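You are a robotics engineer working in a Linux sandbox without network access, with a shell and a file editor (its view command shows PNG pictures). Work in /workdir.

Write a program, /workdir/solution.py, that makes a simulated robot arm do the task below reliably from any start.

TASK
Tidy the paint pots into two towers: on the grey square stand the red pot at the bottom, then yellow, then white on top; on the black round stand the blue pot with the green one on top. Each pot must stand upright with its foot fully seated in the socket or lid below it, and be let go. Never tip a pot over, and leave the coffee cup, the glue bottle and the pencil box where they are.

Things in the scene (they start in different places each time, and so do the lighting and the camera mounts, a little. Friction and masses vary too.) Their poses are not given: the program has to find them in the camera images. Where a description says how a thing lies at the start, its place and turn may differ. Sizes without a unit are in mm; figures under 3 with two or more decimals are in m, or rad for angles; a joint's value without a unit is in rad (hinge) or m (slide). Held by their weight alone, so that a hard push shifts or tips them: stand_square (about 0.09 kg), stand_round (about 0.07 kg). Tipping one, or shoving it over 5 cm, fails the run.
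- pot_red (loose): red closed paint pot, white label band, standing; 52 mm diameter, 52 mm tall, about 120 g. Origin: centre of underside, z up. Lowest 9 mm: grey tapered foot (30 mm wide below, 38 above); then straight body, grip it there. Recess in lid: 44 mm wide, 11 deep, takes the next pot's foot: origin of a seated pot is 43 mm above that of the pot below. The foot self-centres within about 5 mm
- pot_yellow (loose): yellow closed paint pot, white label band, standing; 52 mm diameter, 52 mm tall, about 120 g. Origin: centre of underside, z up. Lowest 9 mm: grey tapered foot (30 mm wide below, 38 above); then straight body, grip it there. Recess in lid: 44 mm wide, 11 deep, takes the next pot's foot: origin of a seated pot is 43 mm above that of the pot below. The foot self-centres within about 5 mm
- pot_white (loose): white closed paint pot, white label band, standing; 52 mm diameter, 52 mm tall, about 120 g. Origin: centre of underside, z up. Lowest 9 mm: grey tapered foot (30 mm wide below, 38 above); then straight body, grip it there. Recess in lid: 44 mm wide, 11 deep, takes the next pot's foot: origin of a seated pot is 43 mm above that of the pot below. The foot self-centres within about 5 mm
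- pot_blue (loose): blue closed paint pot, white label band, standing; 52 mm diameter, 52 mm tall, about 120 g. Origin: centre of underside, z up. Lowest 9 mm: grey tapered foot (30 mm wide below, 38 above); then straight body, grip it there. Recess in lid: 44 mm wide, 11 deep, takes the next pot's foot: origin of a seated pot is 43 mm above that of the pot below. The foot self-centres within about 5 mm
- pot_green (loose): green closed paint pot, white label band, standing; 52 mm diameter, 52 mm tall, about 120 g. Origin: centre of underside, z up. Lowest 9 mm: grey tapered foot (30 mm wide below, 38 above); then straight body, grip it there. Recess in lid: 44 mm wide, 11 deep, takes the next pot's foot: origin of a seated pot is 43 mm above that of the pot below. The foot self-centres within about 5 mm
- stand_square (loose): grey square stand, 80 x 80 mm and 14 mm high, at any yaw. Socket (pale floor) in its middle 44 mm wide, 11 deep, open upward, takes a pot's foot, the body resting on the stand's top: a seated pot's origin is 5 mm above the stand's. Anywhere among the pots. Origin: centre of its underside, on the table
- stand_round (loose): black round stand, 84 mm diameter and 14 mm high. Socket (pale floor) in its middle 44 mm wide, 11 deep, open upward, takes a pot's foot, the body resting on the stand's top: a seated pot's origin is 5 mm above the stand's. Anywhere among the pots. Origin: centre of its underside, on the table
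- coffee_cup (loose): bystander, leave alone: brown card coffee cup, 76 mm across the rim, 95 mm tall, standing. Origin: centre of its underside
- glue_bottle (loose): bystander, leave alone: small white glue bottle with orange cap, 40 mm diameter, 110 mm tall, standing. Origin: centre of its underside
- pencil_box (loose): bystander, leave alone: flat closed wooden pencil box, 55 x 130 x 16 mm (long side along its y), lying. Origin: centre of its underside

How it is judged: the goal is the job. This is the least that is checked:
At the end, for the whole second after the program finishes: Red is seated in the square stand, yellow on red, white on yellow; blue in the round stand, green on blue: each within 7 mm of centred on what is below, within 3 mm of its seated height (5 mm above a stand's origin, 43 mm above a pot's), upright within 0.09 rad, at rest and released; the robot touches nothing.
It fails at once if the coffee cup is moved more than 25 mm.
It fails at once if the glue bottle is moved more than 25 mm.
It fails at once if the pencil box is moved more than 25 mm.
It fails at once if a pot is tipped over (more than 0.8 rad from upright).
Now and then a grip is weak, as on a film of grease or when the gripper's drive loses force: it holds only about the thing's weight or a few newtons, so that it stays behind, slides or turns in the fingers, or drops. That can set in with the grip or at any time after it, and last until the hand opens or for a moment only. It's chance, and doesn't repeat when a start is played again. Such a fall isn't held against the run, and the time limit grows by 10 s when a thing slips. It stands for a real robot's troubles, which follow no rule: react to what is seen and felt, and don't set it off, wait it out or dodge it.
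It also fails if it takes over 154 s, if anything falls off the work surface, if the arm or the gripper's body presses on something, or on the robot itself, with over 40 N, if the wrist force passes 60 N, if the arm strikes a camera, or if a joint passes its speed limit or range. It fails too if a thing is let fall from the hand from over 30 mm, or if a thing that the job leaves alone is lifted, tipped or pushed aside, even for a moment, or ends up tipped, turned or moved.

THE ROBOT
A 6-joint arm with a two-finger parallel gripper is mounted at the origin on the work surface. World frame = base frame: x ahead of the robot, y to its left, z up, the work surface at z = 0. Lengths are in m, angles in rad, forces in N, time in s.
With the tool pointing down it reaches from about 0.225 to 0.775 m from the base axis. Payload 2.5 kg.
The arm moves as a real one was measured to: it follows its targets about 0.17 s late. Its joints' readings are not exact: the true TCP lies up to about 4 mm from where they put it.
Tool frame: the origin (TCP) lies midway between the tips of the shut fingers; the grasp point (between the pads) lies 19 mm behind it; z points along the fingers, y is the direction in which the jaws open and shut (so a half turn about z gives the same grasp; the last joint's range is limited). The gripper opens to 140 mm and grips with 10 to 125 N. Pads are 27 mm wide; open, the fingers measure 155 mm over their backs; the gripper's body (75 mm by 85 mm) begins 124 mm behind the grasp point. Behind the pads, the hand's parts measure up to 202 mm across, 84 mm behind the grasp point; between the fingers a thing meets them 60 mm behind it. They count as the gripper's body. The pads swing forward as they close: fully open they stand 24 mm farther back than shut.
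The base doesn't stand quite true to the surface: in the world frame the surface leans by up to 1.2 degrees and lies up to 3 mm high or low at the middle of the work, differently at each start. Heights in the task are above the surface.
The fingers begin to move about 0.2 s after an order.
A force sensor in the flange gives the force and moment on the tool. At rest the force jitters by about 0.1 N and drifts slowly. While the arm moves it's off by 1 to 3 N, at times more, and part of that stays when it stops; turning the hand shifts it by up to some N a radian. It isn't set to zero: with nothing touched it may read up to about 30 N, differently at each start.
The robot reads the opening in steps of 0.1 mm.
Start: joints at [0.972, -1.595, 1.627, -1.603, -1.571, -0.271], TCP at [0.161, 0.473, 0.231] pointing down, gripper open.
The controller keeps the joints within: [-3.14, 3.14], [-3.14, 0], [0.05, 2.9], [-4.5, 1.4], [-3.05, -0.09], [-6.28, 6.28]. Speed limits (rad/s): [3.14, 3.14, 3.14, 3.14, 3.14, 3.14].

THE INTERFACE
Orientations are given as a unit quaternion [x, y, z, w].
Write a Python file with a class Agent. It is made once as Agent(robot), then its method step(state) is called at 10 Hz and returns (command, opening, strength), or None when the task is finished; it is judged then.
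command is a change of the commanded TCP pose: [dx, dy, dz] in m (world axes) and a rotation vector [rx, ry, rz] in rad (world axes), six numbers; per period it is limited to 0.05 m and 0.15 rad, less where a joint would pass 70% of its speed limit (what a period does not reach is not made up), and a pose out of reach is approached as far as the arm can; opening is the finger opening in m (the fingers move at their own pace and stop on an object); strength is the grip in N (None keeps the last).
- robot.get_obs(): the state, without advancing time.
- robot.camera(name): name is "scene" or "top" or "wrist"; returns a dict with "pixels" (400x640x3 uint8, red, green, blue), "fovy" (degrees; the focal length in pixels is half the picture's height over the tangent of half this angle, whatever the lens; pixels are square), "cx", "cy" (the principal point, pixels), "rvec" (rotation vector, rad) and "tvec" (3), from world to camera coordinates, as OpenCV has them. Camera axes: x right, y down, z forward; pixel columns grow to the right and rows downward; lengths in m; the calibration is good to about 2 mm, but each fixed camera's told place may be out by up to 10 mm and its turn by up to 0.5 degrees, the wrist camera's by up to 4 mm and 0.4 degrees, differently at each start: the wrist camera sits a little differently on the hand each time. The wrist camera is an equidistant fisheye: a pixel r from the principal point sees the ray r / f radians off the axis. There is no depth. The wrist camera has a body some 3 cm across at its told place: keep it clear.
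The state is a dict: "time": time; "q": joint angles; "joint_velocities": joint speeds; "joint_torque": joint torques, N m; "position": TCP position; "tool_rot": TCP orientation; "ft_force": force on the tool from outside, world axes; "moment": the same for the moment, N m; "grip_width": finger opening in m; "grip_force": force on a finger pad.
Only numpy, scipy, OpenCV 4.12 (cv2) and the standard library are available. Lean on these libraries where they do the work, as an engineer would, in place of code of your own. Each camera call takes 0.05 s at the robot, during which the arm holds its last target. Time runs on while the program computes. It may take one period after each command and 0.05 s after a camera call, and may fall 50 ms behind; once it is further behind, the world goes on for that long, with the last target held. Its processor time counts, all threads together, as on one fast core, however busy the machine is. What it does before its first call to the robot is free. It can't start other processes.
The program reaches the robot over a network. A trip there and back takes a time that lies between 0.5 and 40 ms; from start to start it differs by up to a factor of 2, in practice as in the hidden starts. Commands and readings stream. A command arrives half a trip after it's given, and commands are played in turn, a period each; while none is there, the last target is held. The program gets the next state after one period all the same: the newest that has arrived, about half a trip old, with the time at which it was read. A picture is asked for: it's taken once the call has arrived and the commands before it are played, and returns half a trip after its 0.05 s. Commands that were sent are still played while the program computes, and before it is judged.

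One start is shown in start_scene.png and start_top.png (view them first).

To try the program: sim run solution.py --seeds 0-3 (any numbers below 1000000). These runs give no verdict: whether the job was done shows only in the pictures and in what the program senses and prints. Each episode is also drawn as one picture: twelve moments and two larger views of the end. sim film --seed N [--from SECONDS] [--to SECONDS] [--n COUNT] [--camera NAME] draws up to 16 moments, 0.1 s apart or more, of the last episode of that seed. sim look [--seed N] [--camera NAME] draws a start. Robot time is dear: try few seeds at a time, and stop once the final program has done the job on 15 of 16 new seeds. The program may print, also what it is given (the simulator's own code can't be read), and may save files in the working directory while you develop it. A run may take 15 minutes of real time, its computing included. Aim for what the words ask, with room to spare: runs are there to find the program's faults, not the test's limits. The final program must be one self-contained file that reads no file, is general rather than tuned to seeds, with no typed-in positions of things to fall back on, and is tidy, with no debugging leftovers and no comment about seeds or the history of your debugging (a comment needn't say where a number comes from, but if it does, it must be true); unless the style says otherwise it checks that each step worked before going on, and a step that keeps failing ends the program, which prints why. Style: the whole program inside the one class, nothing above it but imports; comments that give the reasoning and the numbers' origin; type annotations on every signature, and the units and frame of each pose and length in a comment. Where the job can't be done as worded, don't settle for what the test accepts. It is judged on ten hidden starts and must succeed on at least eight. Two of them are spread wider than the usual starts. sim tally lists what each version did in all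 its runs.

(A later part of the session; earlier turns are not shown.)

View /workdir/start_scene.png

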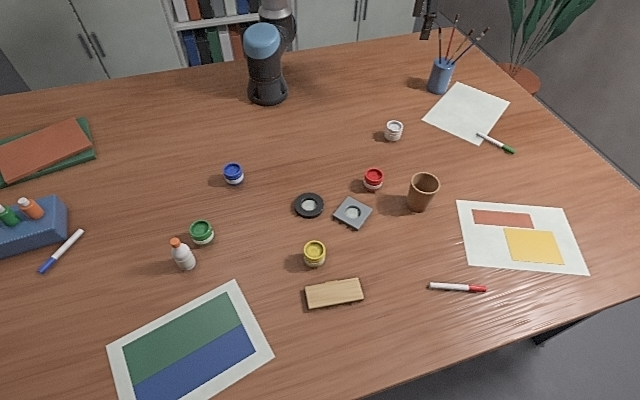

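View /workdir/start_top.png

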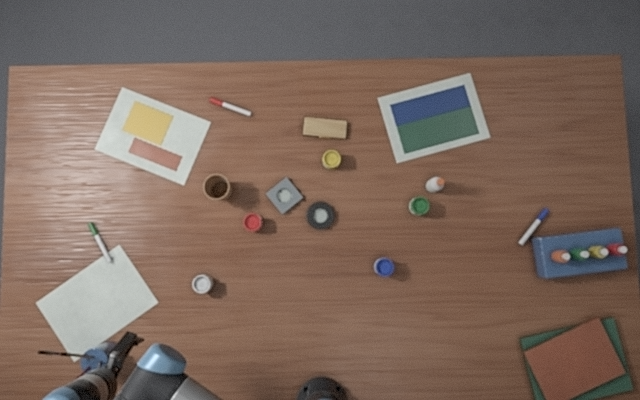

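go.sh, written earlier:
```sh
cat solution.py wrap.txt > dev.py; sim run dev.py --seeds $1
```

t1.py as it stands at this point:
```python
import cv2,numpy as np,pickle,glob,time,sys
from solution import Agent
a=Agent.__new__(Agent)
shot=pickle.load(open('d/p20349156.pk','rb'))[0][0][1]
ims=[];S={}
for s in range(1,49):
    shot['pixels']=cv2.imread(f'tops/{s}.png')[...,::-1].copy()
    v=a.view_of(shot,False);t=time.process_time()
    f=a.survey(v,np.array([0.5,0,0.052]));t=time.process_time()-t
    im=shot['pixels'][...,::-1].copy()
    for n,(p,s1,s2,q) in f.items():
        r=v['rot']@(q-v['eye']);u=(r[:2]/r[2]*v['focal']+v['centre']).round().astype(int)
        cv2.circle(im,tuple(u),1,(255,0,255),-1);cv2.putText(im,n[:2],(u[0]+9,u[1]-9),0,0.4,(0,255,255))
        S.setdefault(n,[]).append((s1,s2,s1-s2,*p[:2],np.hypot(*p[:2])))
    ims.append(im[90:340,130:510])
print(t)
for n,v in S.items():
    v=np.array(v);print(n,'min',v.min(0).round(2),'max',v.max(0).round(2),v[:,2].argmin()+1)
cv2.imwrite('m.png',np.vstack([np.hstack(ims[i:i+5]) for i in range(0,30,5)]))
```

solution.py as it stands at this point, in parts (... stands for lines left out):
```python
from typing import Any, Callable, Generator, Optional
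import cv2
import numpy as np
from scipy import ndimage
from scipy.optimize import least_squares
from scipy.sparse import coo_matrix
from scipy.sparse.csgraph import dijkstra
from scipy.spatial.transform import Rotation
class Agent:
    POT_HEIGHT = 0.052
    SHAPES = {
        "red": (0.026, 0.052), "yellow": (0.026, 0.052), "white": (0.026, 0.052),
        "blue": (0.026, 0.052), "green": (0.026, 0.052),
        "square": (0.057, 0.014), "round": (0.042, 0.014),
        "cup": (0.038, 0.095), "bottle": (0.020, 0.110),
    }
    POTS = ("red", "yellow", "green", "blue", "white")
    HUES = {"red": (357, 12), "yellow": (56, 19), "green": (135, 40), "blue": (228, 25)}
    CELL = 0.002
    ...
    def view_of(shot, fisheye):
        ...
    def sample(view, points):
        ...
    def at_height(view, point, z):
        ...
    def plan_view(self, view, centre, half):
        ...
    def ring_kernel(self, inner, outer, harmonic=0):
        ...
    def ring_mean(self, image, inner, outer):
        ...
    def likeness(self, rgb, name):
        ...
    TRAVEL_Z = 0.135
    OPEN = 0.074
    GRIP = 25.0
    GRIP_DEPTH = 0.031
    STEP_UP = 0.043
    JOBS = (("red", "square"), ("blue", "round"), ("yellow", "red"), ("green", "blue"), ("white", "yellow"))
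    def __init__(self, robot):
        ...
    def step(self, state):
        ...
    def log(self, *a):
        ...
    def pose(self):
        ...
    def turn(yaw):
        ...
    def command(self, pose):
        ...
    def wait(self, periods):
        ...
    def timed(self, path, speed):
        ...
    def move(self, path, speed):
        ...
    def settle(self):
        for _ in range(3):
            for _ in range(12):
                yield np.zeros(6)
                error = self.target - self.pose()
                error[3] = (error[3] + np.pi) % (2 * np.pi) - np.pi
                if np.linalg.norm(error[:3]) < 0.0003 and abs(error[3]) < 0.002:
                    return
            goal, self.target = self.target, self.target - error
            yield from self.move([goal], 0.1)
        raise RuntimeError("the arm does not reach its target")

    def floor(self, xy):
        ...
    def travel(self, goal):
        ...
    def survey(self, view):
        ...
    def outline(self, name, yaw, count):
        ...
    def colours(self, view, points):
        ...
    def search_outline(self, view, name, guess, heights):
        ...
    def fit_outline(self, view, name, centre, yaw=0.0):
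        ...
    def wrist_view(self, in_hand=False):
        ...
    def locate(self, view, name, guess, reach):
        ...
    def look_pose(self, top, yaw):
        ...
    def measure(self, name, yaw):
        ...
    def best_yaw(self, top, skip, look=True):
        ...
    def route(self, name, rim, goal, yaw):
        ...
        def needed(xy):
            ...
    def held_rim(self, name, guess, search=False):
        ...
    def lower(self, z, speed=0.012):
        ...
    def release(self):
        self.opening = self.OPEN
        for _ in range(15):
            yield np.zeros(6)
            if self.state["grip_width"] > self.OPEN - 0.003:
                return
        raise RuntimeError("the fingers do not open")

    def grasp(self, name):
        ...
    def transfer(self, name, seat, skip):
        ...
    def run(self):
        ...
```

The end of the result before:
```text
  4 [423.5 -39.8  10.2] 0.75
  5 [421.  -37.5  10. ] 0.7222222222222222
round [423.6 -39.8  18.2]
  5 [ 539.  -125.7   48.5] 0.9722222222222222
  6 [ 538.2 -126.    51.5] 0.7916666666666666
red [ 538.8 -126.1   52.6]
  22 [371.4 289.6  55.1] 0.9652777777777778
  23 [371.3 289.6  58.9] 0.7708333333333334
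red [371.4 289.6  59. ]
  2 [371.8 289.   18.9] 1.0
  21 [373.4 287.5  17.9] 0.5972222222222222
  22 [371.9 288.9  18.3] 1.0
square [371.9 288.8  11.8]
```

```bash
cd /workdir; cat > solution.py <<'E'
from typing import Any, Generator, Optional

import cv2
import numpy as np
from scipy import ndimage
from scipy.optimize import least_squares
from scipy.sparse import coo_matrix
from scipy.sparse.csgraph import dijkstra
from scipy.spatial.transform import Rotation


class Agent:
    """Stacks five paint pots into two towers.

    The top camera gives a rough map. The wrist camera then measures each stand and pot from two
    places; as it rides on the hand, the joints' reading errors nearly cancel. Pots are carried
    low and round the other things, watched for slipping, lowered until they are felt to touch,
    and looked at again once let go.

    Lengths are in m, angles in rad, forces in N, times in s. Frames:
      world  the robot's base frame; meant wherever no other is named.
      hand   origin at the TCP, z up, x along the tool's x (the camera's side); jaws move along y.
    A "pose" is the TCP's [x, y, z, yaw] in the world, the tool pointing down; yaw is the hand
    frame's turn about z. A thing's "top" is the centre of its top face, [x, y, z] in the world.
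    """

    # A script yields one command for each period and may return a result.
    Script = Generator[np.ndarray, None, Any]
    # A picture with its camera model; see view_of.
    View = dict[str, Any]

    # (pot, what it goes on). The towers grow in turn, so the tall one is never in the way.
    JOBS = (("red", "square"), ("blue", "round"), ("yellow", "red"), ("green", "blue"),
            ("white", "yellow"))
    POTS = ("red", "yellow", "green", "blue", "white")
    # (radius of the enclosing circle, height) in m, from the task's sizes.
    SHAPES = {**dict.fromkeys(POTS, (0.026, 0.052)), "square": (0.057, 0.014),
              "round": (0.042, 0.014), "cup": (0.038, 0.095), "bottle": (0.020, 0.110),
              "box": (0.071, 0.016)}
    # (hue, tolerance) of the paints in degrees, as the cameras show them; the wood is near 22.
    HUES = {"red": (357, 12), "yellow": (56, 19), "green": (135, 40), "blue": (228, 25)}

    POT_HEIGHT = 0.052  # m
    STEP_UP = 0.043     # m from a support's top to its seated pot's top: 52 mm less the 9 mm foot
    OPEN = 0.074        # m: 11 mm to spare beside the pot, yet slim between its neighbours
    GRIP = 20.0         # N: ample for 1.2 N of weight, and lets a jammed pot slide in the pads
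    GRIP_DEPTH = 0.030  # m from the rim down to the TCP: the tips stay above stands and box
    CARRY = 0.038       # m under a carried pot: one that falls leaves the pads and isn't dragged
    PERIOD = 0.1        # s
    CELL = 0.002        # m for a pixel of a plan view
    TRIES = 6           # grasps of one pot before giving up

    def __init__(self, robot: Any) -> None:
        self.robot = robot
        self.state = robot.get_obs()
        self.target = self.pose()                 # the commanded pose
        self.opening = self.OPEN                  # the commanded opening, m
        self.tops: dict[str, np.ndarray] = {}     # the map: each thing's top
        self.floor_points: list[np.ndarray] = []  # measured points of the table, world, m
        self.mount_rot = np.eye(3)                # hand axes to wrist camera axes
        self.mount_eye = np.zeros(3)              # the wrist camera's told place, hand frame, m
        self.eye_shift = np.zeros(3)              # its true place less the told, hand frame, m
        self.rim_gripped = np.zeros(3)            # the held pot's top as gripped, hand frame, m
        self.rim = np.zeros(3)                    # the same as last seen
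        self.rim_bias = np.zeros(3)               # its fitted place less its true, hand frame, m
        # Places for routes and for putting a pot down: [x, y] in the world, 10 mm apart.
        self.grid = np.mgrid[0.10:0.84:0.01, -0.66:0.66:0.01].transpose(1, 2, 0)
        self.script = self.run()

    def step(self, state: dict[str, Any]) -> Optional[tuple[np.ndarray, float, float]]:
        """Advances the script by one period."""
        self.state = state
        try:
            return next(self.script), self.opening, self.GRIP
        except StopIteration:
            print("Done: every pot was seen seated.")
        except RuntimeError as reason:
            print(f"Stopped: {reason}.")
        return None

    # ------------------------------------------------------------------ the job

    def run(self) -> Script:
        """The whole job."""
        view = self.view_of(self.robot.camera("wrist"), True)
        self.mount_rot = view["rot"] @ self.turn(self.target[3])
        self.mount_eye = self.turn(-self.target[3]) @ (view["eye"] - self.target[:3])
        self.survey()
        stands = sorted(("square", "round"),
                        key=lambda name: np.linalg.norm(self.tops[name] - self.target[:3]))
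        yield from self.calibrate(stands[0])
        yield from self.measure(stands[1])
        self.floor_points = [self.tops[name] - [0, 0, self.SHAPES[name][1]] for name in stands]
        for name, top in self.tops.items():
            if name not in stands:
                top[2] = self.floor(top[:2]) + self.SHAPES[name][1]
        for name, below in self.JOBS:
            yield from self.stack(name, below)
        # The short tower was finished earlier, so make sure that nothing has upset it since.
        yield from self.stack("green", "blue")

    def calibrate(self, name: str) -> Script:
        """Finds the sideways errors of the wrist camera's mount and of the map, on one stand.

        The mount's error turns with the hand and the stand does not, so two yaws separate them.
        """
        rough = self.tops[name]
        bearing = np.arctan2(rough[1], rough[0])
        yaws = (bearing + 1.2, bearing - 1.2)  # far apart, and both keep the TCP within reach
        seen = []
        for yaw in yaws:
            yield from self.measure(name, yaw)
            seen.append(self.tops[name])
        first, second = (self.turn(yaw) for yaw in yaws)
        self.eye_shift[:2] = np.linalg.solve((first - second)[:2, :2], (seen[1] - seen[0])[:2])
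        if np.linalg.norm(self.eye_shift) > 0.012:  # 4 mm and 0.4 degrees an axis give under 9 mm
            raise RuntimeError(f"two looks at the {name} stand disagree")
        true = (seen[0] + seen[1] + (first + second) @ self.eye_shift) / 2
        self.tops = {other: top + [*(true - rough)[:2], 0] for other, top in self.tops.items()}
        self.tops[name] = true

    def stack(self, name: str, below: str) -> Script:
        """Brings a pot from wherever it stands onto its support, until it is seen seated there."""
        for tries in range(self.TRIES + 1):
            yield from self.measure(name)
            off = self.tops[name] - self.tops[below] - [0, 0, self.STEP_UP]
            apart = np.linalg.norm(off[:2])
            # A seated foot has 3 mm of play; one caught on the edge is over 7 mm out and higher.
            if apart < 0.005 and abs(off[2]) < 0.005:
                return
            if tries == self.TRIES:
                raise RuntimeError(f"the {name} pot is not seated after {tries} tries")
            covering = apart < 0.06
            if tries == 0 and not covering:
                self.floor_points.append(self.tops[name] - [0, 0, self.POT_HEIGHT])
            if tries > 0:
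                print(f"The {name} pot is not seated yet; trying again.")
                if not covering and apart < 0.16:  # near enough to have knocked its support
                    yield from self.measure(below)
            if (yield from self.grasp(name)):
                # A pot askew on its support hides it: clear it off first, to measure afresh.
                seat = None if covering else self.tops[below] + [0, 0, self.STEP_UP]
                yield from self.deliver(name, seat)
            yield from self.release()

    def grasp(self, name: str) -> Script:
        """Grips a pot and lifts it a little; returns whether it came along."""
        top = self.tops[name]
        yaw = self.best_yaw(name, top)
        yield from self.travel(np.r_[top[:2], self.safe_z(), yaw])
        yield from self.move([np.r_[top[:2], top[2] - self.GRIP_DEPTH, yaw]], 0.16)
        yield from self.settle()
        self.opening = 0.0
        yield from self.wait(5)  # the fingers start after 0.2 s and have 11 mm each to go
        self.rim, self.rim_bias = np.array([0, 0, self.GRIP_DEPTH]), np.zeros(3)
        view = self.hand_view()
        if self.grip_is_weak() or not self.see_held(name, view):
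            return False
        # The rim's height is known better than its apparent size tells it.
        self.rim_gripped = self.at_height(view, self.rim, self.GRIP_DEPTH)
        self.rim, self.rim_bias = self.rim_gripped, self.rim - self.rim_gripped
        # 12 mm shows a pot that stays behind, while it is still well between the pads.
        yield from self.move([self.target + [0, 0, 0.012, 0]], 0.08)
        yield from self.wait(2)
        if self.holds(name):
            return True
        print(f"The {name} pot slips as it is lifted; putting it back.")
        yield from self.set_down(name, top[2])
        return False

    def deliver(self, name: str, seat: Optional[np.ndarray]) -> Script:
        """Takes the held pot to where its top is at seat (world, m), else onto free table."""
        if seat is not None:
            path = self.route(name, seat, self.best_yaw(name, seat))
            if not (yield from self.carry(name, path)):
                print(f"The {name} pot slips on the way.")
                # Almost there, a pot that still hangs straight is safest in its seat.
                turned = np.linalg.norm((self.rim - self.rim_gripped)[:2]) > 0.003
                if turned or np.linalg.norm((path[-1] - self.target)[:2]) > 0.05:
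                    seat = None
                elif self.has_pot():
                    yield from self.move(self.route(name, seat, path[-1, 3]), 0.15)
        if seat is not None and (yield from self.set_down(name, seat[2])):
            return
        if self.has_pot():
            spot = self.free_spot(name)
            if np.linalg.norm((spot - self.held_top())[:2]) > 0.008:
                yield from self.move(self.route(name, spot, self.target[3]), 0.15)
            yield from self.set_down(name, spot[2])

    def carry(self, name: str, path: np.ndarray) -> Script:
        """Follows poses with the pot watched; stops and returns False as soon as it slips."""
        for count, pose in enumerate(self.timed(path, 0.2)):
            yield self.command(pose)
            self.note_held(name)
            if self.grip_is_weak() or (count % 2 and not self.holds(name)):
                return False
        yield from self.wait(2)
        return self.holds(name)

    def set_down(self, name: str, z: float) -> Script:
        """Lowers the held pot until its top is at height z (world, m) or it touches.

        Returns False if it was stopped short, as by its foot landing on the socket's edge.
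        """
        slow = 0.011  # m: the 9 mm foot enters its socket at the slow speed
        while self.see_held(name) and (gap := self.held_top()[2] - z - slow) > 0.001:
            for _ in range(2):
                yield self.command(self.target - [0, 0, min(gap / 2, 0.007), 0])
        rest = []
        for _ in range(4):  # the sensor's offset, read once the arm has caught up
            yield np.zeros(6)
            rest.append(self.state["ft_force"][2])
        seen = self.see_held(name)
        # Go up to 4 mm past the expected touch; an unseen pot is taken to be as first gripped.
        lowest = z - (self.rim if seen else self.rim_gripped)[2] - 0.004
        late = 0
        while late < 3 and self.has_pot():
            late += self.target[2] < lowest + 1e-6
            # 10 mm/s: with the arm's lag, a touch builds up no more than about 25 N.
            yield self.command(self.target - [0, 0, np.clip(self.target[2] - lowest, 0, 0.001), 0])
            if self.state["ft_force"][2] - np.mean(rest[2:]) > 3.0:
                yield self.command(np.r_[self.target[:2], self.state["position"][2] + 0.0003,
                                         self.target[3]])
                break
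        self.note_held(name, z)
        return self.held_top()[2] - z < 0.0065 or not seen

    def release(self) -> Script:
        """Opens the fingers and makes sure that they did."""
        if not self.has_pot():  # shut fingers may be just above a fallen pot: leave it first
            yield from self.move([np.r_[self.target[:2], self.safe_z(), self.target[3]]], 0.15)
        self.opening = self.OPEN
        for _ in range(15):
            yield np.zeros(6)
            if self.state["grip_width"] > self.OPEN - 0.003:
                return
        raise RuntimeError("the fingers do not open")

    # ------------------------------------------------------------------ the held pot

    def has_pot(self) -> bool:
        """Whether something as wide as a pot keeps the fingers apart."""
        return 0.046 < self.state["grip_width"] < 0.062

    def grip_is_weak(self) -> bool:
        """Whether the pot is gone or the pads have lost much of their force."""
        return not self.has_pot() or self.state["grip_force"] < 0.5 * self.GRIP

    def holds(self, name: str) -> bool:
        """Whether the pot is held firmly, and as it was gripped."""
        if self.grip_is_weak() or not self.see_held(name):
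            return False
        # Sideways travel of the rim means tilt, which throws the foot out by more than as much.
        moved = self.rim - self.rim_gripped
        return bool(np.linalg.norm(moved[:2]) < 0.0025 and abs(moved[2]) < 0.005)

    def see_held(self, name: str, view: Optional[View] = None) -> bool:
        """Updates the held pot's top from a picture in the hand frame; False if it isn't seen."""
        if not self.has_pot():
            return False
        view = view or self.hand_view()
        last = self.rim + self.rim_bias
        centre, quality = self.fit_outline(view, name, last)
        if quality < 0.5 or np.linalg.norm(centre - last) > 0.002:
            centre, quality = self.find_outline(view, name, last, np.arange(-0.024, 0.01, 0.004))
        if quality < 0.35:  # the pads hide a part of the outline
            return False
        self.rim = centre - self.rim_bias
        return True

    def held_top(self) -> np.ndarray:
        """The held pot's top (world, m) at the commanded pose."""
        return self.target[:3] + self.turn(self.target[3]) @ self.rim

    def note_held(self, name: str, z: Optional[float] = None) -> None:
        """Maps the pot under the hand, its top at z (world, m) or else as if on the table."""
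        xy = self.state["position"][:2]
        self.tops[name] = np.r_[xy, self.floor(xy) + self.POT_HEIGHT if z is None else z]

    # ------------------------------------------------------------------ planning

    def floor(self, xy: np.ndarray) -> np.ndarray:
        """The table's height (world, m) at points [..., 2] (world, m): a fitted plane."""
        points = np.array(self.floor_points)
        middle = points.mean(axis=0)
        # Two extra rows pull the slopes towards level where the points say little about them.
        rows = np.vstack([points[:, :2] - middle[:2], 0.08 * np.eye(2)])
        slope = np.linalg.lstsq(rows, np.r_[points[:, 2] - middle[2], 0, 0], rcond=None)[0]
        return middle[2] + (xy - middle[:2]) @ slope

    def safe_z(self) -> float:
        """A TCP height (world, m) at which the empty hand passes over everything."""
        return max(top[2] for top in self.tops.values()) + 0.027

    def gaps(self, name: str, xy: np.ndarray) -> list[tuple[np.ndarray, float]]:
        """For each other thing: its edge's distance from points xy, and its top's z (world, m)."""
        return [(np.linalg.norm(xy - top[:2], axis=-1) - self.SHAPES[other][0], top[2])
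                for other, top in self.tops.items() if other != name]

    def best_yaw(self, name: str, top: np.ndarray) -> float:
        """The yaw (rad) that leaves the open hand most room round a pot's top (world, m)."""
        yaws = np.arange(-np.pi, np.pi, np.pi / 36)
        room = np.full(len(yaws), 0.022)  # m; more is of no further use
        for other, place in self.tops.items():
            if other in (name, "square", "round", "box"):  # the tips pass over the flat things
                continue
            dx, dy = (place - top)[:2]
            if np.hypot(dx, dy) < 0.03:  # the tower under the pot
                continue
            local = np.abs([dx * np.cos(yaws) + dy * np.sin(yaws),
                            dy * np.cos(yaws) - dx * np.sin(yaws)]).T
            # The hand as two boxes, (height above the TCP, half sizes in hand x and y) in m:
            # the pads, and the wider links behind them.
            for rise, half in ((-0.008, (0.014, 0.047)), (0.042, (0.022, 0.085))):
                if place[2] > top[2] - self.GRIP_DEPTH + rise:
                    gap = np.linalg.norm(np.maximum(local - half, 0), axis=1)
                    room = np.minimum(room, gap - self.SHAPES[other][0])
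        reach = np.array([np.linalg.norm(self.look_pose(top, yaw)[:2]) for yaw in yaws])
        # Among roomy yaws, prefer a short turn and the middle of the last joint's range.
        merit = room - 0.002 * np.abs(yaws - self.target[3]) - 0.001 * np.abs(yaws)
        return float(yaws[np.argmax(merit - ((reach < 0.26) | (reach > 0.75)))])

    def free_spot(self, name: str) -> np.ndarray:
        """The pot's top (world, m) at the nearest place where the hand can open at any yaw."""
        reach = np.linalg.norm(self.grid, axis=-1)
        free = (reach > 0.3) & (reach < 0.74)
        table = self.floor(self.grid)
        for gap, z in self.gaps(name, self.grid):
            # Room for the foot beside flat things, the pads beside pots, the links beside tall ones.
            free &= gap > np.select([z - table < 0.03, z - table < 0.07], [0.032, 0.054], 0.09)
        places = self.grid[free]
        xy = places[np.linalg.norm(places - self.held_top()[:2], axis=1).argmin()]
        return np.r_[xy, self.floor(xy) + self.POT_HEIGHT]

    def carry_height(self, name: str, xy: np.ndarray) -> np.ndarray:
        """The least height (world, m) of a carried pot's underside at points xy (world, m)."""
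        height = self.floor(xy) + self.CARRY
        for gap, z in self.gaps(name, xy):
            # Pot and pads reach 37 mm from the axis; the links 88 mm, from 64 mm further up.
            # Both get about 11 mm to spare, sideways and upward.
            height = np.maximum(height, np.select([gap < 0.048, gap < 0.1],
                                                  [z + 0.013, z - 0.053], -1.0))
        return height

    def route(self, name: str, goal: np.ndarray, yaw: float) -> np.ndarray:
        """Poses that take the held pot to just above goal (a top: world, m), ending at yaw.

        The way leads over bare table where it can, so that a pot that falls lands flat, from
        low down, and hits nothing.
        """
        grid = self.grid
        reach = np.linalg.norm(grid, axis=-1)
        cost = 1 + 150 * (self.carry_height(name, grid) - self.floor(grid) - self.CARRY)
        cost += 100 * ((reach < 0.28) | (reach > 0.75))
        for gap, _ in self.gaps(name, grid):
            cost += 4 * np.clip((0.065 - gap) / 0.04, 0, 1)
        index = np.arange(cost.size).reshape(cost.shape)
        hops = np.array([(1, 0), (0, 1), (1, 1), (1, -1), (2, 1), (2, -1), (1, 2), (1, -2)])
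        tails = index[2:-2, 2:-2].reshape(-1, 1).repeat(len(hops), axis=1)
        heads = tails + hops @ [cost.shape[1], 1]
        weights = (cost.flat[tails] + cost.flat[heads]) * np.linalg.norm(hops, axis=1)
        graph = coo_matrix((weights.ravel(), (tails.ravel(), heads.ravel())), (cost.size,) * 2)
        cells, start = grid.reshape(-1, 2), self.held_top()[:2]
        first, last = (np.linalg.norm(cells - xy, axis=1).argmin() for xy in (start, goal[:2]))
        onward = dijkstra(graph.tocsr(), directed=False, indices=last, return_predecessors=True)[1]
        chain = [first]
        while chain[-1] != last:
            chain.append(onward[chain[-1]])
        xy = np.vstack([[start] * 2, cells[chain[1:-1]], [goal[:2]] * 2])
        xy = ndimage.uniform_filter1d(xy, 3, axis=0, mode="nearest")
        along = np.r_[0, np.cumsum(np.linalg.norm(np.diff(xy, axis=0), axis=1) + 1e-6)]
        # Ramps lead up to each high stretch 15 mm early, as the lagging arm cuts corners.
        apart = np.maximum(np.abs(along[:, None] - along) - 0.015, 0)
        heights = np.max(self.carry_height(name, xy) - 1.5 * apart, axis=1) + self.POT_HEIGHT
        yaws = np.interp(along, [0, along[-1]], [self.target[3], yaw])
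        rim = np.r_[self.rim_gripped[:2], self.rim[2]]
        return np.array([np.r_[np.r_[place, z] - self.turn(angle) @ rim, angle]
                         for place, z, angle in zip(xy, heights, yaws)])

    # ------------------------------------------------------------------ motion

    @staticmethod
    def turn(yaw: float) -> np.ndarray:
        """The matrix from hand axes to world axes at a yaw (rad)."""
        return Rotation.from_euler("z", yaw).as_matrix()

    def pose(self) -> np.ndarray:
        """The pose as the joints read it."""
        x_axis = Rotation.from_quat(self.state["tool_rot"]).apply([1, 0, 0])
        return np.r_[self.state["position"], np.arctan2(x_axis[1], x_axis[0])]

    def command(self, pose: np.ndarray) -> np.ndarray:
        """Makes a pose the target; returns the change (world axes; m, rad) to send."""
        change, self.target = pose - self.target, pose
        return np.r_[change[:3], 0, 0, change[3]]

    def wait(self, periods: int) -> Script:
        """Holds the target."""
        for _ in range(periods):
            yield np.zeros(6)

    def timed(self, path: np.ndarray, speed: float) -> np.ndarray:
        """One pose for each period along a path of poses, at a speed in m/s, eased at the ends."""
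        path = np.vstack([self.target, path])
        legs = np.diff(path, axis=0)
        # 1.1 rad/s of yaw, with the base's turning added, stays under the controller's 2.2 rad/s.
        seconds = np.maximum(np.linalg.norm(legs[:, :3], axis=1) / speed, np.abs(legs[:, 3]) / 1.1)
        clock = np.r_[0, np.cumsum(seconds + 1e-6)]
        ticks = np.linspace(0, clock[-1], int(clock[-1] / self.PERIOD) + 2)
        poses = np.column_stack([np.interp(ticks, clock, column) for column in path.T])
        return ndimage.uniform_filter1d(np.vstack([poses, poses[-1]]), 3, axis=0, mode="nearest")

    def move(self, path: Any, speed: float) -> Script:
        """Commands a sequence of poses at a speed in m/s."""
        for pose in self.timed(np.array(path), speed):
            yield self.command(pose)

    def settle(self) -> Script:
        """Waits for the arm to arrive, making up any motion that the controller cut short."""
        for _ in range(3):
            for _ in range(12):
                error = self.target - self.pose()
                error[3] = (error[3] + np.pi) % (2 * np.pi) - np.pi
                if np.linalg.norm(error[:3]) < 0.0003 and abs(error[3]) < 0.002:
                    return
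                yield np.zeros(6)
            goal, self.target = self.target, self.target - error
            yield from self.move([goal], 0.1)
        raise RuntimeError("the arm does not reach its target")

    def travel(self, goal: np.ndarray) -> Script:
        """Takes the empty hand straight up, over everything and to a pose, and waits for it."""
        z = max(self.safe_z(), goal[2])
        if self.target[2] < z - 0.008:
            yield from self.move([np.r_[self.target[:2], z, self.target[3]]], 0.2)
        if np.abs(goal - self.target).max() > 0.01:
            yield from self.move([np.r_[goal[:2], z, goal[3]], goal], 0.35)
        elif np.abs(goal - self.target)[[0, 1, 3]].max() > 1e-6:
            yield self.command(goal)
        yield from self.settle()

    # ------------------------------------------------------------------ measuring

    def survey(self) -> None:
        """Maps every thing from the top camera, to within some 20 mm."""
        view = self.view_of(self.robot.camera("top"), False)
        points, rgb = self.plan_view(view, np.array([0.52, 0, self.POT_HEIGHT]), (0.42, 0.62))
        reach = np.hypot(points[..., 0], points[..., 1])
        taken = points[..., 0] < 0.18  # the robot itself is there
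        # The most distinctive things go first, and their places are barred to the rest.
        for name in ("red", "yellow", "green", "blue", "square", "round", "white", "cup",
                     "bottle", "box"):
            radius, height = self.SHAPES[name]
            limit = 0.9 if name in ("cup", "bottle", "box") else 0.8  # these may be out of reach
            score = np.where(taken | (reach < 0.24) | (reach > limit), -1, self.likeness(rgb, name))
            place = points[np.unravel_index(score.argmax(), score.shape)]
            if score.max() < 0.25:
                if name == "box":  # it is lower than the hand or a carried pot ever passes
                    continue
                raise RuntimeError(f"the top camera does not show '{name}'")
            taken |= np.linalg.norm(points - place, axis=-1) < min(radius, 0.042) + 0.018
            # The bottle is found by its body, about half way up.
            seen_at = height / 2 if name == "bottle" else height
            self.tops[name] = np.r_[self.at_height(view, place, seen_at)[:2], height]

    def look_pose(self, top: np.ndarray, yaw: float) -> np.ndarray:
        """The pose at a yaw (rad) that puts the wrist camera straight above a top (world, m)."""
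        return np.r_[top[:2] - (self.turn(yaw) @ self.mount_eye)[:2], self.safe_z(), yaw]

    def measure(self, name: str, yaw: Optional[float] = None) -> Script:
        """Measures a pot's or stand's top from above, at a yaw (rad) or the best one to grip at.

        One picture is taken with the camera over the thing, and gives x and y whatever its
        height. The other, with the TCP over it, gives the height by parallax.
        """
        # (reach sideways, reach in height) in m: a pot that has fallen needs the wider searches.
        for reach, depth in ((0.04, 0.016), (0.14, 0.048), (0.14, 0.096), (0.04, 0.016)):
            guess = self.tops[name]
            heading = self.best_yaw(name, guess) if yaw is None else yaw
            poses = [self.look_pose(guess, heading), np.r_[guess[:2], self.safe_z(), heading]]
            views = {}
            for k in np.argsort([np.linalg.norm((pose - self.target)[:2]) for pose in poses]):
                yield from self.travel(poses[k])
                views[k] = self.view_of(self.robot.camera("wrist"), True)
                views[k]["eye"] += self.turn(heading) @ self.eye_shift
            points, rgb = self.plan_view(views[0], guess, (reach + 0.09, reach + 0.09))
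            near = np.linalg.norm(points - guess, axis=-1) < reach
            score = np.where(near, self.likeness(rgb, name), -1)
            if score.max() < 0.3:
                continue
            peak = points[np.unravel_index(score.argmax(), score.shape)]
            plateau = (score > score.max() - 0.04) & (np.linalg.norm(points - peak, axis=-1) < 0.02)
            rough = points[plateau].mean(axis=0)
            if np.linalg.norm(rough - guess) > 0.03:  # too far off the axis to measure well
                self.tops[name] = rough
                continue
            top = self.triangulate(views, name, rough, depth)
            if top is not None:
                self.tops[name] = top
                return
        raise RuntimeError(f"the wrist camera does not find '{name}' standing upright")

    def triangulate(self, views: dict[int, View], name: str, rough: np.ndarray,
                    depth: float) -> Optional[np.ndarray]:
        """A top (world, m) from two views, within depth (m) of a rough one's height, or None."""
        first, quality = self.find_outline(views[0], name, rough,
                                           np.arange(-depth, depth + 0.001, 0.008))
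        second, other = self.find_outline(views[1], name, first, np.array([-0.006, 0.002, 0.01]))
        rays = [centre - views[k]["eye"] for k, centre in enumerate((first, second))]
        scales = np.linalg.lstsq(np.column_stack([rays[0], -rays[1]]),
                                 views[1]["eye"] - views[0]["eye"], rcond=None)[0]
        top = views[0]["eye"] + scales[0] * rays[0]
        # The height from apparent size is good to about 10 mm, enough to expose a false match.
        return top if quality > 0.45 and other > 0.3 and abs(top[2] - first[2]) < 0.018 else None

    # ------------------------------------------------------------------ pictures

    @staticmethod
    def view_of(shot: dict[str, Any], fisheye: bool) -> View:
        """A camera's answer as a view: rot turns world axes to its own, eye is its place (m)."""
        rot = Rotation.from_rotvec(shot["rvec"]).as_matrix()
        return {"rgb": shot["pixels"].astype(np.float32) / 255, "fisheye": fisheye,
                "rot": rot, "eye": -rot.T @ shot["tvec"], "centre": (shot["cx"], shot["cy"]),
                "focal": len(shot["pixels"]) / 2 / np.tan(np.radians(shot["fovy"]) / 2)}

    def hand_view(self) -> View:
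        """A wrist picture placed in the hand frame, which holds even while the arm moves."""
        view = self.view_of(self.robot.camera("wrist"), True)
        return {**view, "rot": self.mount_rot, "eye": self.mount_eye + self.eye_shift}

    @staticmethod
    def at_height(view: View, point: np.ndarray, z: float) -> np.ndarray:
        """Where the line of sight through a point is at height z (all in the view's frame, m)."""
        ray = point - view["eye"]
        return view["eye"] + ray * (z - view["eye"][2]) / ray[2]

    @staticmethod
    def sample(view: View, points: np.ndarray) -> np.ndarray:
        """The colours seen at points [rows, columns, 3] (the view's frame, m)."""
        ray = (points - view["eye"]) @ view["rot"].T
        side = np.hypot(ray[..., 0], ray[..., 1]) + 1e-9
        gain = np.arctan2(side, ray[..., 2]) / side if view["fisheye"] else 1 / ray[..., 2]
        pixels = view["focal"] * gain[..., None] * ray[..., :2] + view["centre"]
        return cv2.remap(view["rgb"], pixels.astype(np.float32), None, cv2.INTER_LINEAR,
                         borderMode=cv2.BORDER_REPLICATE)

    def plan_view(self, view: View, centre: np.ndarray,
                  half: tuple[float, float]) -> tuple[np.ndarray, np.ndarray]:
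        """The points and colours of a level patch, given its centre and half sizes (world, m)."""
        x, y = np.mgrid[-half[0]:half[0]:self.CELL, -half[1]:half[1]:self.CELL]
        points = centre + np.dstack([x, y, np.zeros_like(x)])
        return points, self.sample(view, points)

    def ring(self, image: np.ndarray, inner: float, outer: float, lobes: int = 0) -> np.ndarray:
        """A plan view's mean over a ring (radii in m) round each pixel, or a harmonic round it."""
        size = int(outer / self.CELL) + 1
        x, y = np.mgrid[-size:size + 1, -size:size + 1] * self.CELL
        band = (np.hypot(x, y) >= inner) & (np.hypot(x, y) <= outer)
        kernel = band / band.sum() * np.exp(1j * lobes * np.arctan2(y, x))
        image = image.astype(np.float32)
        mean = cv2.filter2D(image, -1, kernel.real)
        return mean + 1j * cv2.filter2D(image, -1, kernel.imag) if lobes else mean

    def likeness(self, rgb: np.ndarray, name: str) -> np.ndarray:
        """How well a thing fits at each pixel of a plan view; about 1 for a good fit.

        Its colour must fill a disc of its size and be absent round it, which rules out the
        sheets of paper and the pens. Neutral colours are judged against the wood, the median
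        of the view, so that the light's strength and tint matter little.
        """
        hue, saturation, value = cv2.split(cv2.cvtColor(rgb, cv2.COLOR_RGB2HSV))
        ring = self.ring
        if name in self.HUES:
            middle, tolerance = self.HUES[name]
            off = np.abs((hue - middle + 180) % 360 - 180) / tolerance
            paint = np.clip(3 * (1.15 - off), 0, 1) * np.clip(saturation / 0.15 - 1, 0, 1)
            return ring(paint, 0, 0.025) - ring(paint, 0.030, 0.042)
        if name == "box":  # a yellower wood than the table's
            yellower = hue - np.median(hue)
            pine = (yellower > 6) & (yellower < 24) & (saturation > 0.2)
            return 1.8 * (ring(pine, 0, 0.06) - ring(pine, 0.075, 0.09))
        warmth = (rgb[..., 0] - rgb[..., 2]) / (value + 0.02)
        warmth /= np.median(warmth)
        light = value / np.median(value)
        if name == "cup":  # brown like the table, so it is told by edges that run in a circle
            grey = cv2.GaussianBlur(np.log(value + 0.02), (0, 0), 1.0)
            slope = cv2.Sobel(grey, -1, 0, 1) + 1j * cv2.Sobel(grey, -1, 1, 0)
            edge = slope ** 2 / (np.abs(slope) ** 2 + 0.15 ** 2)
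            circle = ring(edge.real, 0.031, 0.041, 2).real + ring(edge.imag, 0.031, 0.041, 2).imag
            return 1.5 * circle * ring((warmth > 0.5) & (light < 1.1), 0, 0.028)
        neutral = np.clip((0.75 - warmth) / 0.35, 0, 1) * np.clip((0.42 - saturation) / 0.1, 0, 1)
        pale = neutral * np.clip((light - 0.6) / 0.25, 0, 1)
        if name == "white":
            return ring(pale, 0, 0.025) - ring(pale, 0.032, 0.044)
        if name == "bottle":
            return ring(pale, 0, 0.020) - 1.5 * ring(pale, 0.034, 0.044)
        # Glare can make black look grey, so the stands are told apart mainly by their corners.
        corners = np.abs(ring(neutral, 0.043, 0.052, 4))
        stand = (ring(neutral, 0, 0.040) - 0.3 * ring(neutral, 0.043, 0.052)
                 - ring(neutral, 0.058, 0.066))
        if name == "square":
            return stand * np.clip(0.4 + 2.5 * corners, 0, 1)
        dark = np.clip(1.6 - ring(light, 0.026, 0.038), 0.5, 1)
        return stand * np.clip(1.1 - 2.5 * corners, 0, 1) * dark

    def outline(self, name: str, yaw: float, count: int) -> tuple[np.ndarray, np.ndarray]:
        """Points on a top face's edges (m from its centre) and the normals off the face."""
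        if name == "square":
            along = np.linspace(-0.034, 0.034, count // 4)
            sides = [self.turn(yaw + k * np.pi / 2) for k in range(4)]
            return (np.vstack([np.outer(along, side[:, 1]) + 0.04 * side[:, 0] for side in sides]),
                    np.repeat([side[:, 0] for side in sides], len(along), axis=0))
        angle = np.linspace(0, 2 * np.pi, count, endpoint=False)
        outward = np.column_stack([np.cos(angle), np.sin(angle), np.zeros(count)])
        if name == "round":
            return 0.042 * outward, outward
        return np.vstack([0.026 * outward, 0.022 * outward]), np.vstack([outward, -outward])

    def lab(self, view: View, points: np.ndarray) -> np.ndarray:
        """Lab colours at points (the view's frame, m); hue is stressed, as shadows spare it."""
        return cv2.cvtColor(self.sample(view, points), cv2.COLOR_RGB2Lab) * np.float32([1, 1.5, 1.5])

    def find_outline(self, view: View, name: str, guess: np.ndarray,
                     rises: np.ndarray) -> tuple[np.ndarray, float]:
        """As fit_outline, after a search 5 mm round a guess at each of some rises (m) above it."""
        shifts = np.mgrid[-4:5, -4:5, 0:1].reshape(3, -1).T * 0.0013
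        centres = np.vstack([guess + shifts + [0, 0, rise] for rise in rises])
        yaw = 0.0
        if name == "square":  # its turn first, from the few places nearest the guess
            yaws = np.arange(0, np.pi / 2, np.pi / 60)
            yaw = max(yaws, key=lambda turn: self.edge_score(view, name, guess + shifts, turn).max())
        best = self.edge_score(view, name, centres, yaw).argmax()
        return self.fit_outline(view, name, centres[best], yaw)

    def edge_score(self, view: View, name: str, centres: np.ndarray, yaw: float) -> np.ndarray:
        """For each centre (the view's frame, m): contrast across the outline, evenness inside."""
        points, normals = self.outline(name, yaw, 32)
        inside, outside = (self.lab(view, centres[:, None] + points + step * normals)
                           for step in (-0.0017, 0.0017))
        contrast = np.linalg.norm(inside - outside, axis=-1).clip(0, 15)
        uneven = np.abs(inside - np.median(inside, axis=1, keepdims=True)).sum(axis=-1).clip(0, 20)
        return (contrast - 0.5 * uneven).mean(axis=1)

    def fit_outline(self, view: View, name: str, centre: np.ndarray,
                    yaw: float = 0.0) -> tuple[np.ndarray, float]:
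        """Refines a top face's centre (the view's frame, m) on the edges near its outline.

        The distance follows from the apparent size. Also returns the share of the outline
        on which an edge lies within 0.7 mm.
        """
        offsets = np.linspace(-0.0026, 0.0026, 27)  # m: short of the 4 mm rim's other edge
        for _ in range(3):
            points, normals = self.outline(name, yaw, 72)
            profile = self.lab(view, centre + points[:, None] + offsets[:, None] * normals[:, None])
            slope = np.linalg.norm(ndimage.gaussian_filter1d(profile, 2.5, axis=1, order=1,
                                                             mode="nearest"), axis=-1)
            found_mm = 1000 * offsets[slope.argmax(axis=1)]
            clear = (slope.max(axis=1) > 0.3) & (np.abs(found_mm) < 1.9)
            if clear.mean() < 0.3:
                return centre, 0.0
            # How each edge moves with x, y, growth and twist, the last two taken at 30 mm radius.
            design = np.column_stack([normals[:, :2], (points * normals).sum(axis=1) / 0.03,
                                      np.cross(points, normals)[:, 2].round(9) / 0.03])[clear]
            fit = least_squares(lambda mm: design @ mm - found_mm[clear], np.zeros(4),
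                                jac=lambda mm: design, loss="cauchy", f_scale=0.35, ftol=1e-3)
            dx, dy, growth, twist = fit.x / 1000
            centre = view["eye"] + (centre + [dx, dy, 0] - view["eye"]) / (1 + growth / 0.03)
            yaw += twist / 0.03 if name == "square" else 0.0
        return centre, float(np.sum(np.abs(fit.fun) < 0.7) / len(points))
E
python3 - <<'E'
s=open('/workdir/wrap.txt').read()
s=s.replace("        if a[0] in ('SLIP', 'SEATED', 'shift'): print(line)\n","")
s+='''    def triangulate(s, views, name, rough, depth):
        s._q = []; t = super().triangulate(views, name, rough, depth)
        below = dict(s.JOBS).get(name); o = None
        if t is not None and below: o = ((t - s.tops[below] - [0, 0, .043]) * 1000).round(1)
        s.log('tri', name, None if t is None else (t * 1000).round(1), [(round(c[2] * 1000, 1), round(q, 2)) for c, q in s._q], 'OFF ' + str(o) if o is not None and abs(o[:2]).max() < 30 else '', 'shift', (s.eye_shift[:2]*1000).round(1))
        return t
    _q = []
    def find_outline(s, *a):
        r = super().find_outline(*a); s._q = s._q[-1:] + [([float(x) for x in r[0]], r[1])]; return r
    def fit_outline(s, *a):
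        r = super().fit_outline(*a); s._lq = r[1]; return r
    def see_held(s, name, view=None):
        r = super().see_held(name, view)
        s.log('held', name, r, (s.rim * 1000).round(1), round(s._lq, 2), round(s.state['grip_width'] * 1000, 1), round(s.state['grip_force'], 1)); return r
    def set_down(s, name, z):
        s.log('down', name); r = yield from super().set_down(name, z)
        s.log('touch', name, r, 'gap', round((s.held_top()[2] - z) * 1000, 1), 'F', s.state['ft_force'].round(1)); return r
    def carry(s, name, path):
        r = yield from super().carry(name, path)
        s.log('carry', name, r, round(s.state['grip_force'], 1), (s.state['position'] * 1000).round()); return r
'''
open('/workdir/wrap.txt','w').write(s)
E
cat > t1.py <<'E'
import cv2,numpy as np,pickle,glob,time,sys
from solution import Agent
shot=pickle.load(open('d/p20349156.pk','rb'))[0][0][1]
class R:
    def camera(s,n):return shot
class A(Agent):
    def likeness(s,rgb,n):
        r=super().likeness(rgb,n)
        return r
ims=[];B=[]
for s in range(1,49):
    a=A.__new__(A);a.robot=R();a.tops={}
    shot['pixels']=cv2.imread(f'tops/{s}.png')[...,::-1].copy()
    v=a.view_of(shot,False);t=time.process_time();a.survey();t=time.process_time()-t
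    im=shot['pixels'][...,::-1].copy()
    for n,q in a.tops.items():
        r=v['rot']@(q-v['eye']);u=(r[:2]/r[2]*v['focal']+v['centre']).round().astype(int)
        cv2.circle(im,tuple(u),1,(255,0,255),-1);cv2.putText(im,n[:3],(u[0]+9,u[1]-9),0,0.4,(0,255,255))
    ims.append(im[90:340,130:510]);B.append([np.r_[a.tops.get(k,np.zeros(3))[:2]] for k in('box','cup','bottle')])
print(t,np.min(B,0),np.max(B,0))
cv2.imwrite('m.png',np.vstack([np.hstack(ims[i:i+5]) for i in range(28,48,5)]))
E
python3 t1.py; rm d/*.txt; sh go.sh 1-2; grep -hv held d/*.txt
```

View /workdir/m.png

```text
1.0047246580000007 [[ 0.3314566  -0.27279346]
 [ 0.54101403  0.20640284]
 [ 0.53780368 -0.35126177]] [[ 0.82708015  0.45835368]
 [ 0.71973594  0.40260841]
 [ 0.64159555 -0.22950592]]
seed 1: stopped at 51.14 s: the program stopped with an error, or used up its computing time (51.14 s, 0.31 s of it while the program computed)
  peaks (forces smoothed over 0.04 s; joint_speed as a share of its limit): {'wrist_N': 14.5, 'joint_speed': 0.43}
  printed:
    Traceback (most recent call last):
      File "/workdir/dev.py", line 692, in step
        _pk.dump((s._tr[-1], [i for i in s._im if i is not None]), f)
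        ~~~~~~~~^^^^^^^^^^^^^^^^^^^^^^^^^^^^^^^^^^^^^^^^^^^^^^^^^^^^^
    OSError: [Errno 27] File too large
    id 21271714_7959
seed 2: stopped at 68.90 s: the program stopped with an error, or used up its computing time (68.9 s, 0.23 s of it while the program computed)
  peaks (forces smoothed over 0.04 s; joint_speed as a share of its limit): {'wrist_N': 18.58, 'joint_speed': 0.37}
  printed:
    Traceback (most recent call last):
      File "/workdir/dev.py", line 692, in step
        _pk.dump((s._tr[-1], [i for i in s._im if i is not None]), f)
        ~~~~~~~~^^^^^^^^^^^^^^^^^^^^^^^^^^^^^^^^^^^^^^^^^^^^^^^^^^^^^
    OSError: [Errno 27] File too large
    id 21271820_7961
seed 1 drawn, picture: /workdir/pics/film_5_1.png
seed 2 drawn, picture: /workdir/pics/film_5_2.png
2 run
2.8 [3] tri square [370.3 286.2  18.4] [(19.0, 1.0), (19.4, 0.99)]  shift [0. 0.]
6.7 [5] tri square [371.  292.   15.1] [(18.6, 1.0), (21.1, 0.86)]  shift [0. 0.]
9.3 [7] tri round [423.3 -40.2  15.1] [(9.1, 0.62), (11.4, 0.62)]  shift [ 2.2 -2.3]
11.1 [9] tri red [ 539.  -125.8   53.4] [(48.6, 1.0), (51.0, 0.75)]  shift [ 2.2 -2.3]
18.9 [30] carry red True 20.0 [371. 288.  63.]
18.9 [30] down red
21.3 [34] touch red True gap 0.7 F [-6.7 -5.2 12.5]
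23.7 [36] tri red [371.6 289.4  60.5] [(55.0, 0.97), (58.3, 0.72)] OFF [-0.2  0.4  0.7] shift [ 2.2 -2.3]
26.2 [38] tri blue [650.4 254.9  51.7] [(49.9, 0.85), (53.3, 0.65)]  shift [ 2.2 -2.3]
32.5 [53] carry blue True 20.0 [423. -39.  62.]
32.5 [53] down blue
34.8 [57] touch blue True gap 1.9 F [-7.  -3.3 11.5]
37.2 [59] tri blue [423.4 -39.3  60.6] [(56.3, 0.95), (60.6, 0.7)] OFF [0.1 0.9 2.5] shift [ 2.2 -2.3]
39.7 [61] tri yellow [ 529.6 -237.    53.9] [(49.1, 0.99), (51.2, 0.78)]  shift [ 2.2 -2.3]
47.6 [82] carry yellow True 20.1 [370. 287.  95.]
47.6 [82] down yellow
49.8 [85] touch yellow True gap -0.5 F [-7.4 -6.1 12.8]
3.3 [3] tri round [507.2 265.1  14. ] [(10.5, 0.83), (9.6, 0.82)]  shift [0. 0.]
7.1 [5] tri round [501.1 268.1  15.7] [(9.9, 0.83), (11.9, 0.68)]  shift [0. 0.]
10.1 [7] tri square [ 534.2 -169.9    9.9] [(12.3, 1.0), (13.1, 1.0)]  shift [3.  2.2]
12.6 [9] tri red [502.7  68.1  49.6] [(45.5, 0.94), (47.5, 0.89)]  shift [3.  2.2]
18.7 [21] carry red True 20.0 [ 534. -170.   56.]
18.7 [21] down red
21.3 [25] touch red True gap -0.8 F [-5.6 -0.4  9.3]
23.8 [27] tri red [ 534.2 -170.2   51.7] [(46.3, 0.89), (47.4, 0.74)] OFF [-0.1 -0.3 -1.2] shift [3.  2.2]
26.3 [29] tri blue [492.  155.1  51.6] [(49.8, 0.79), (51.5, 0.82)]  shift [3.  2.2]
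31.3 [37] carry blue True 20.0 [504. 266.  65.]
31.3 [37] down blue
33.7 [41] touch blue True gap 0.7 F [-6.1 -3.8  7.9]
36.1 [43] tri blue [504.2 267.6  58.7] [(57.7, 0.83), (58.2, 0.76)] OFF [-0.6 -0.2  0.9] shift [3.  2.2]
38.9 [45] tri yellow [483.1 -65.5  48.9] [(44.6, 0.99), (45.0, 0.93)]  shift [3.  2.2]
43.5 [53] carry yellow True 20.0 [ 533. -171.   87.]
43.5 [53] down yellow
45.7 [56] touch yellow True gap 1.3 F [-4.1 -1.8  7.6]
47.9 [58] tri yellow [ 534.1 -170.7   96. ] [(91.1, 1.0), (91.8, 0.81)] OFF [-0.1 -0.4  1.3] shift [3.  2.2]
50.6 [60] tri green [630.5 123.3  51.8] [(49.6, 0.95), (50.8, 0.87)]  shift [3.  2.2]
55.7 [70] carry green True 20.0 [505. 265.  93.]
55.7 [70] down green
58.0 [73] touch green True gap -0.4 F [-7.3 -4.3 10.4]
60.3 [75] tri green [504.3 266.9 101.7] [(99.9, 0.89), (100.7, 0.85)] OFF [ 0.1 -0.7 -0. ] shift [3.  2.2]
63.9 [77] tri white [ 447.  -364.1   45.8] [(41.7, 0.99), (40.9, 0.88)]  shift [3.  2.2]
```

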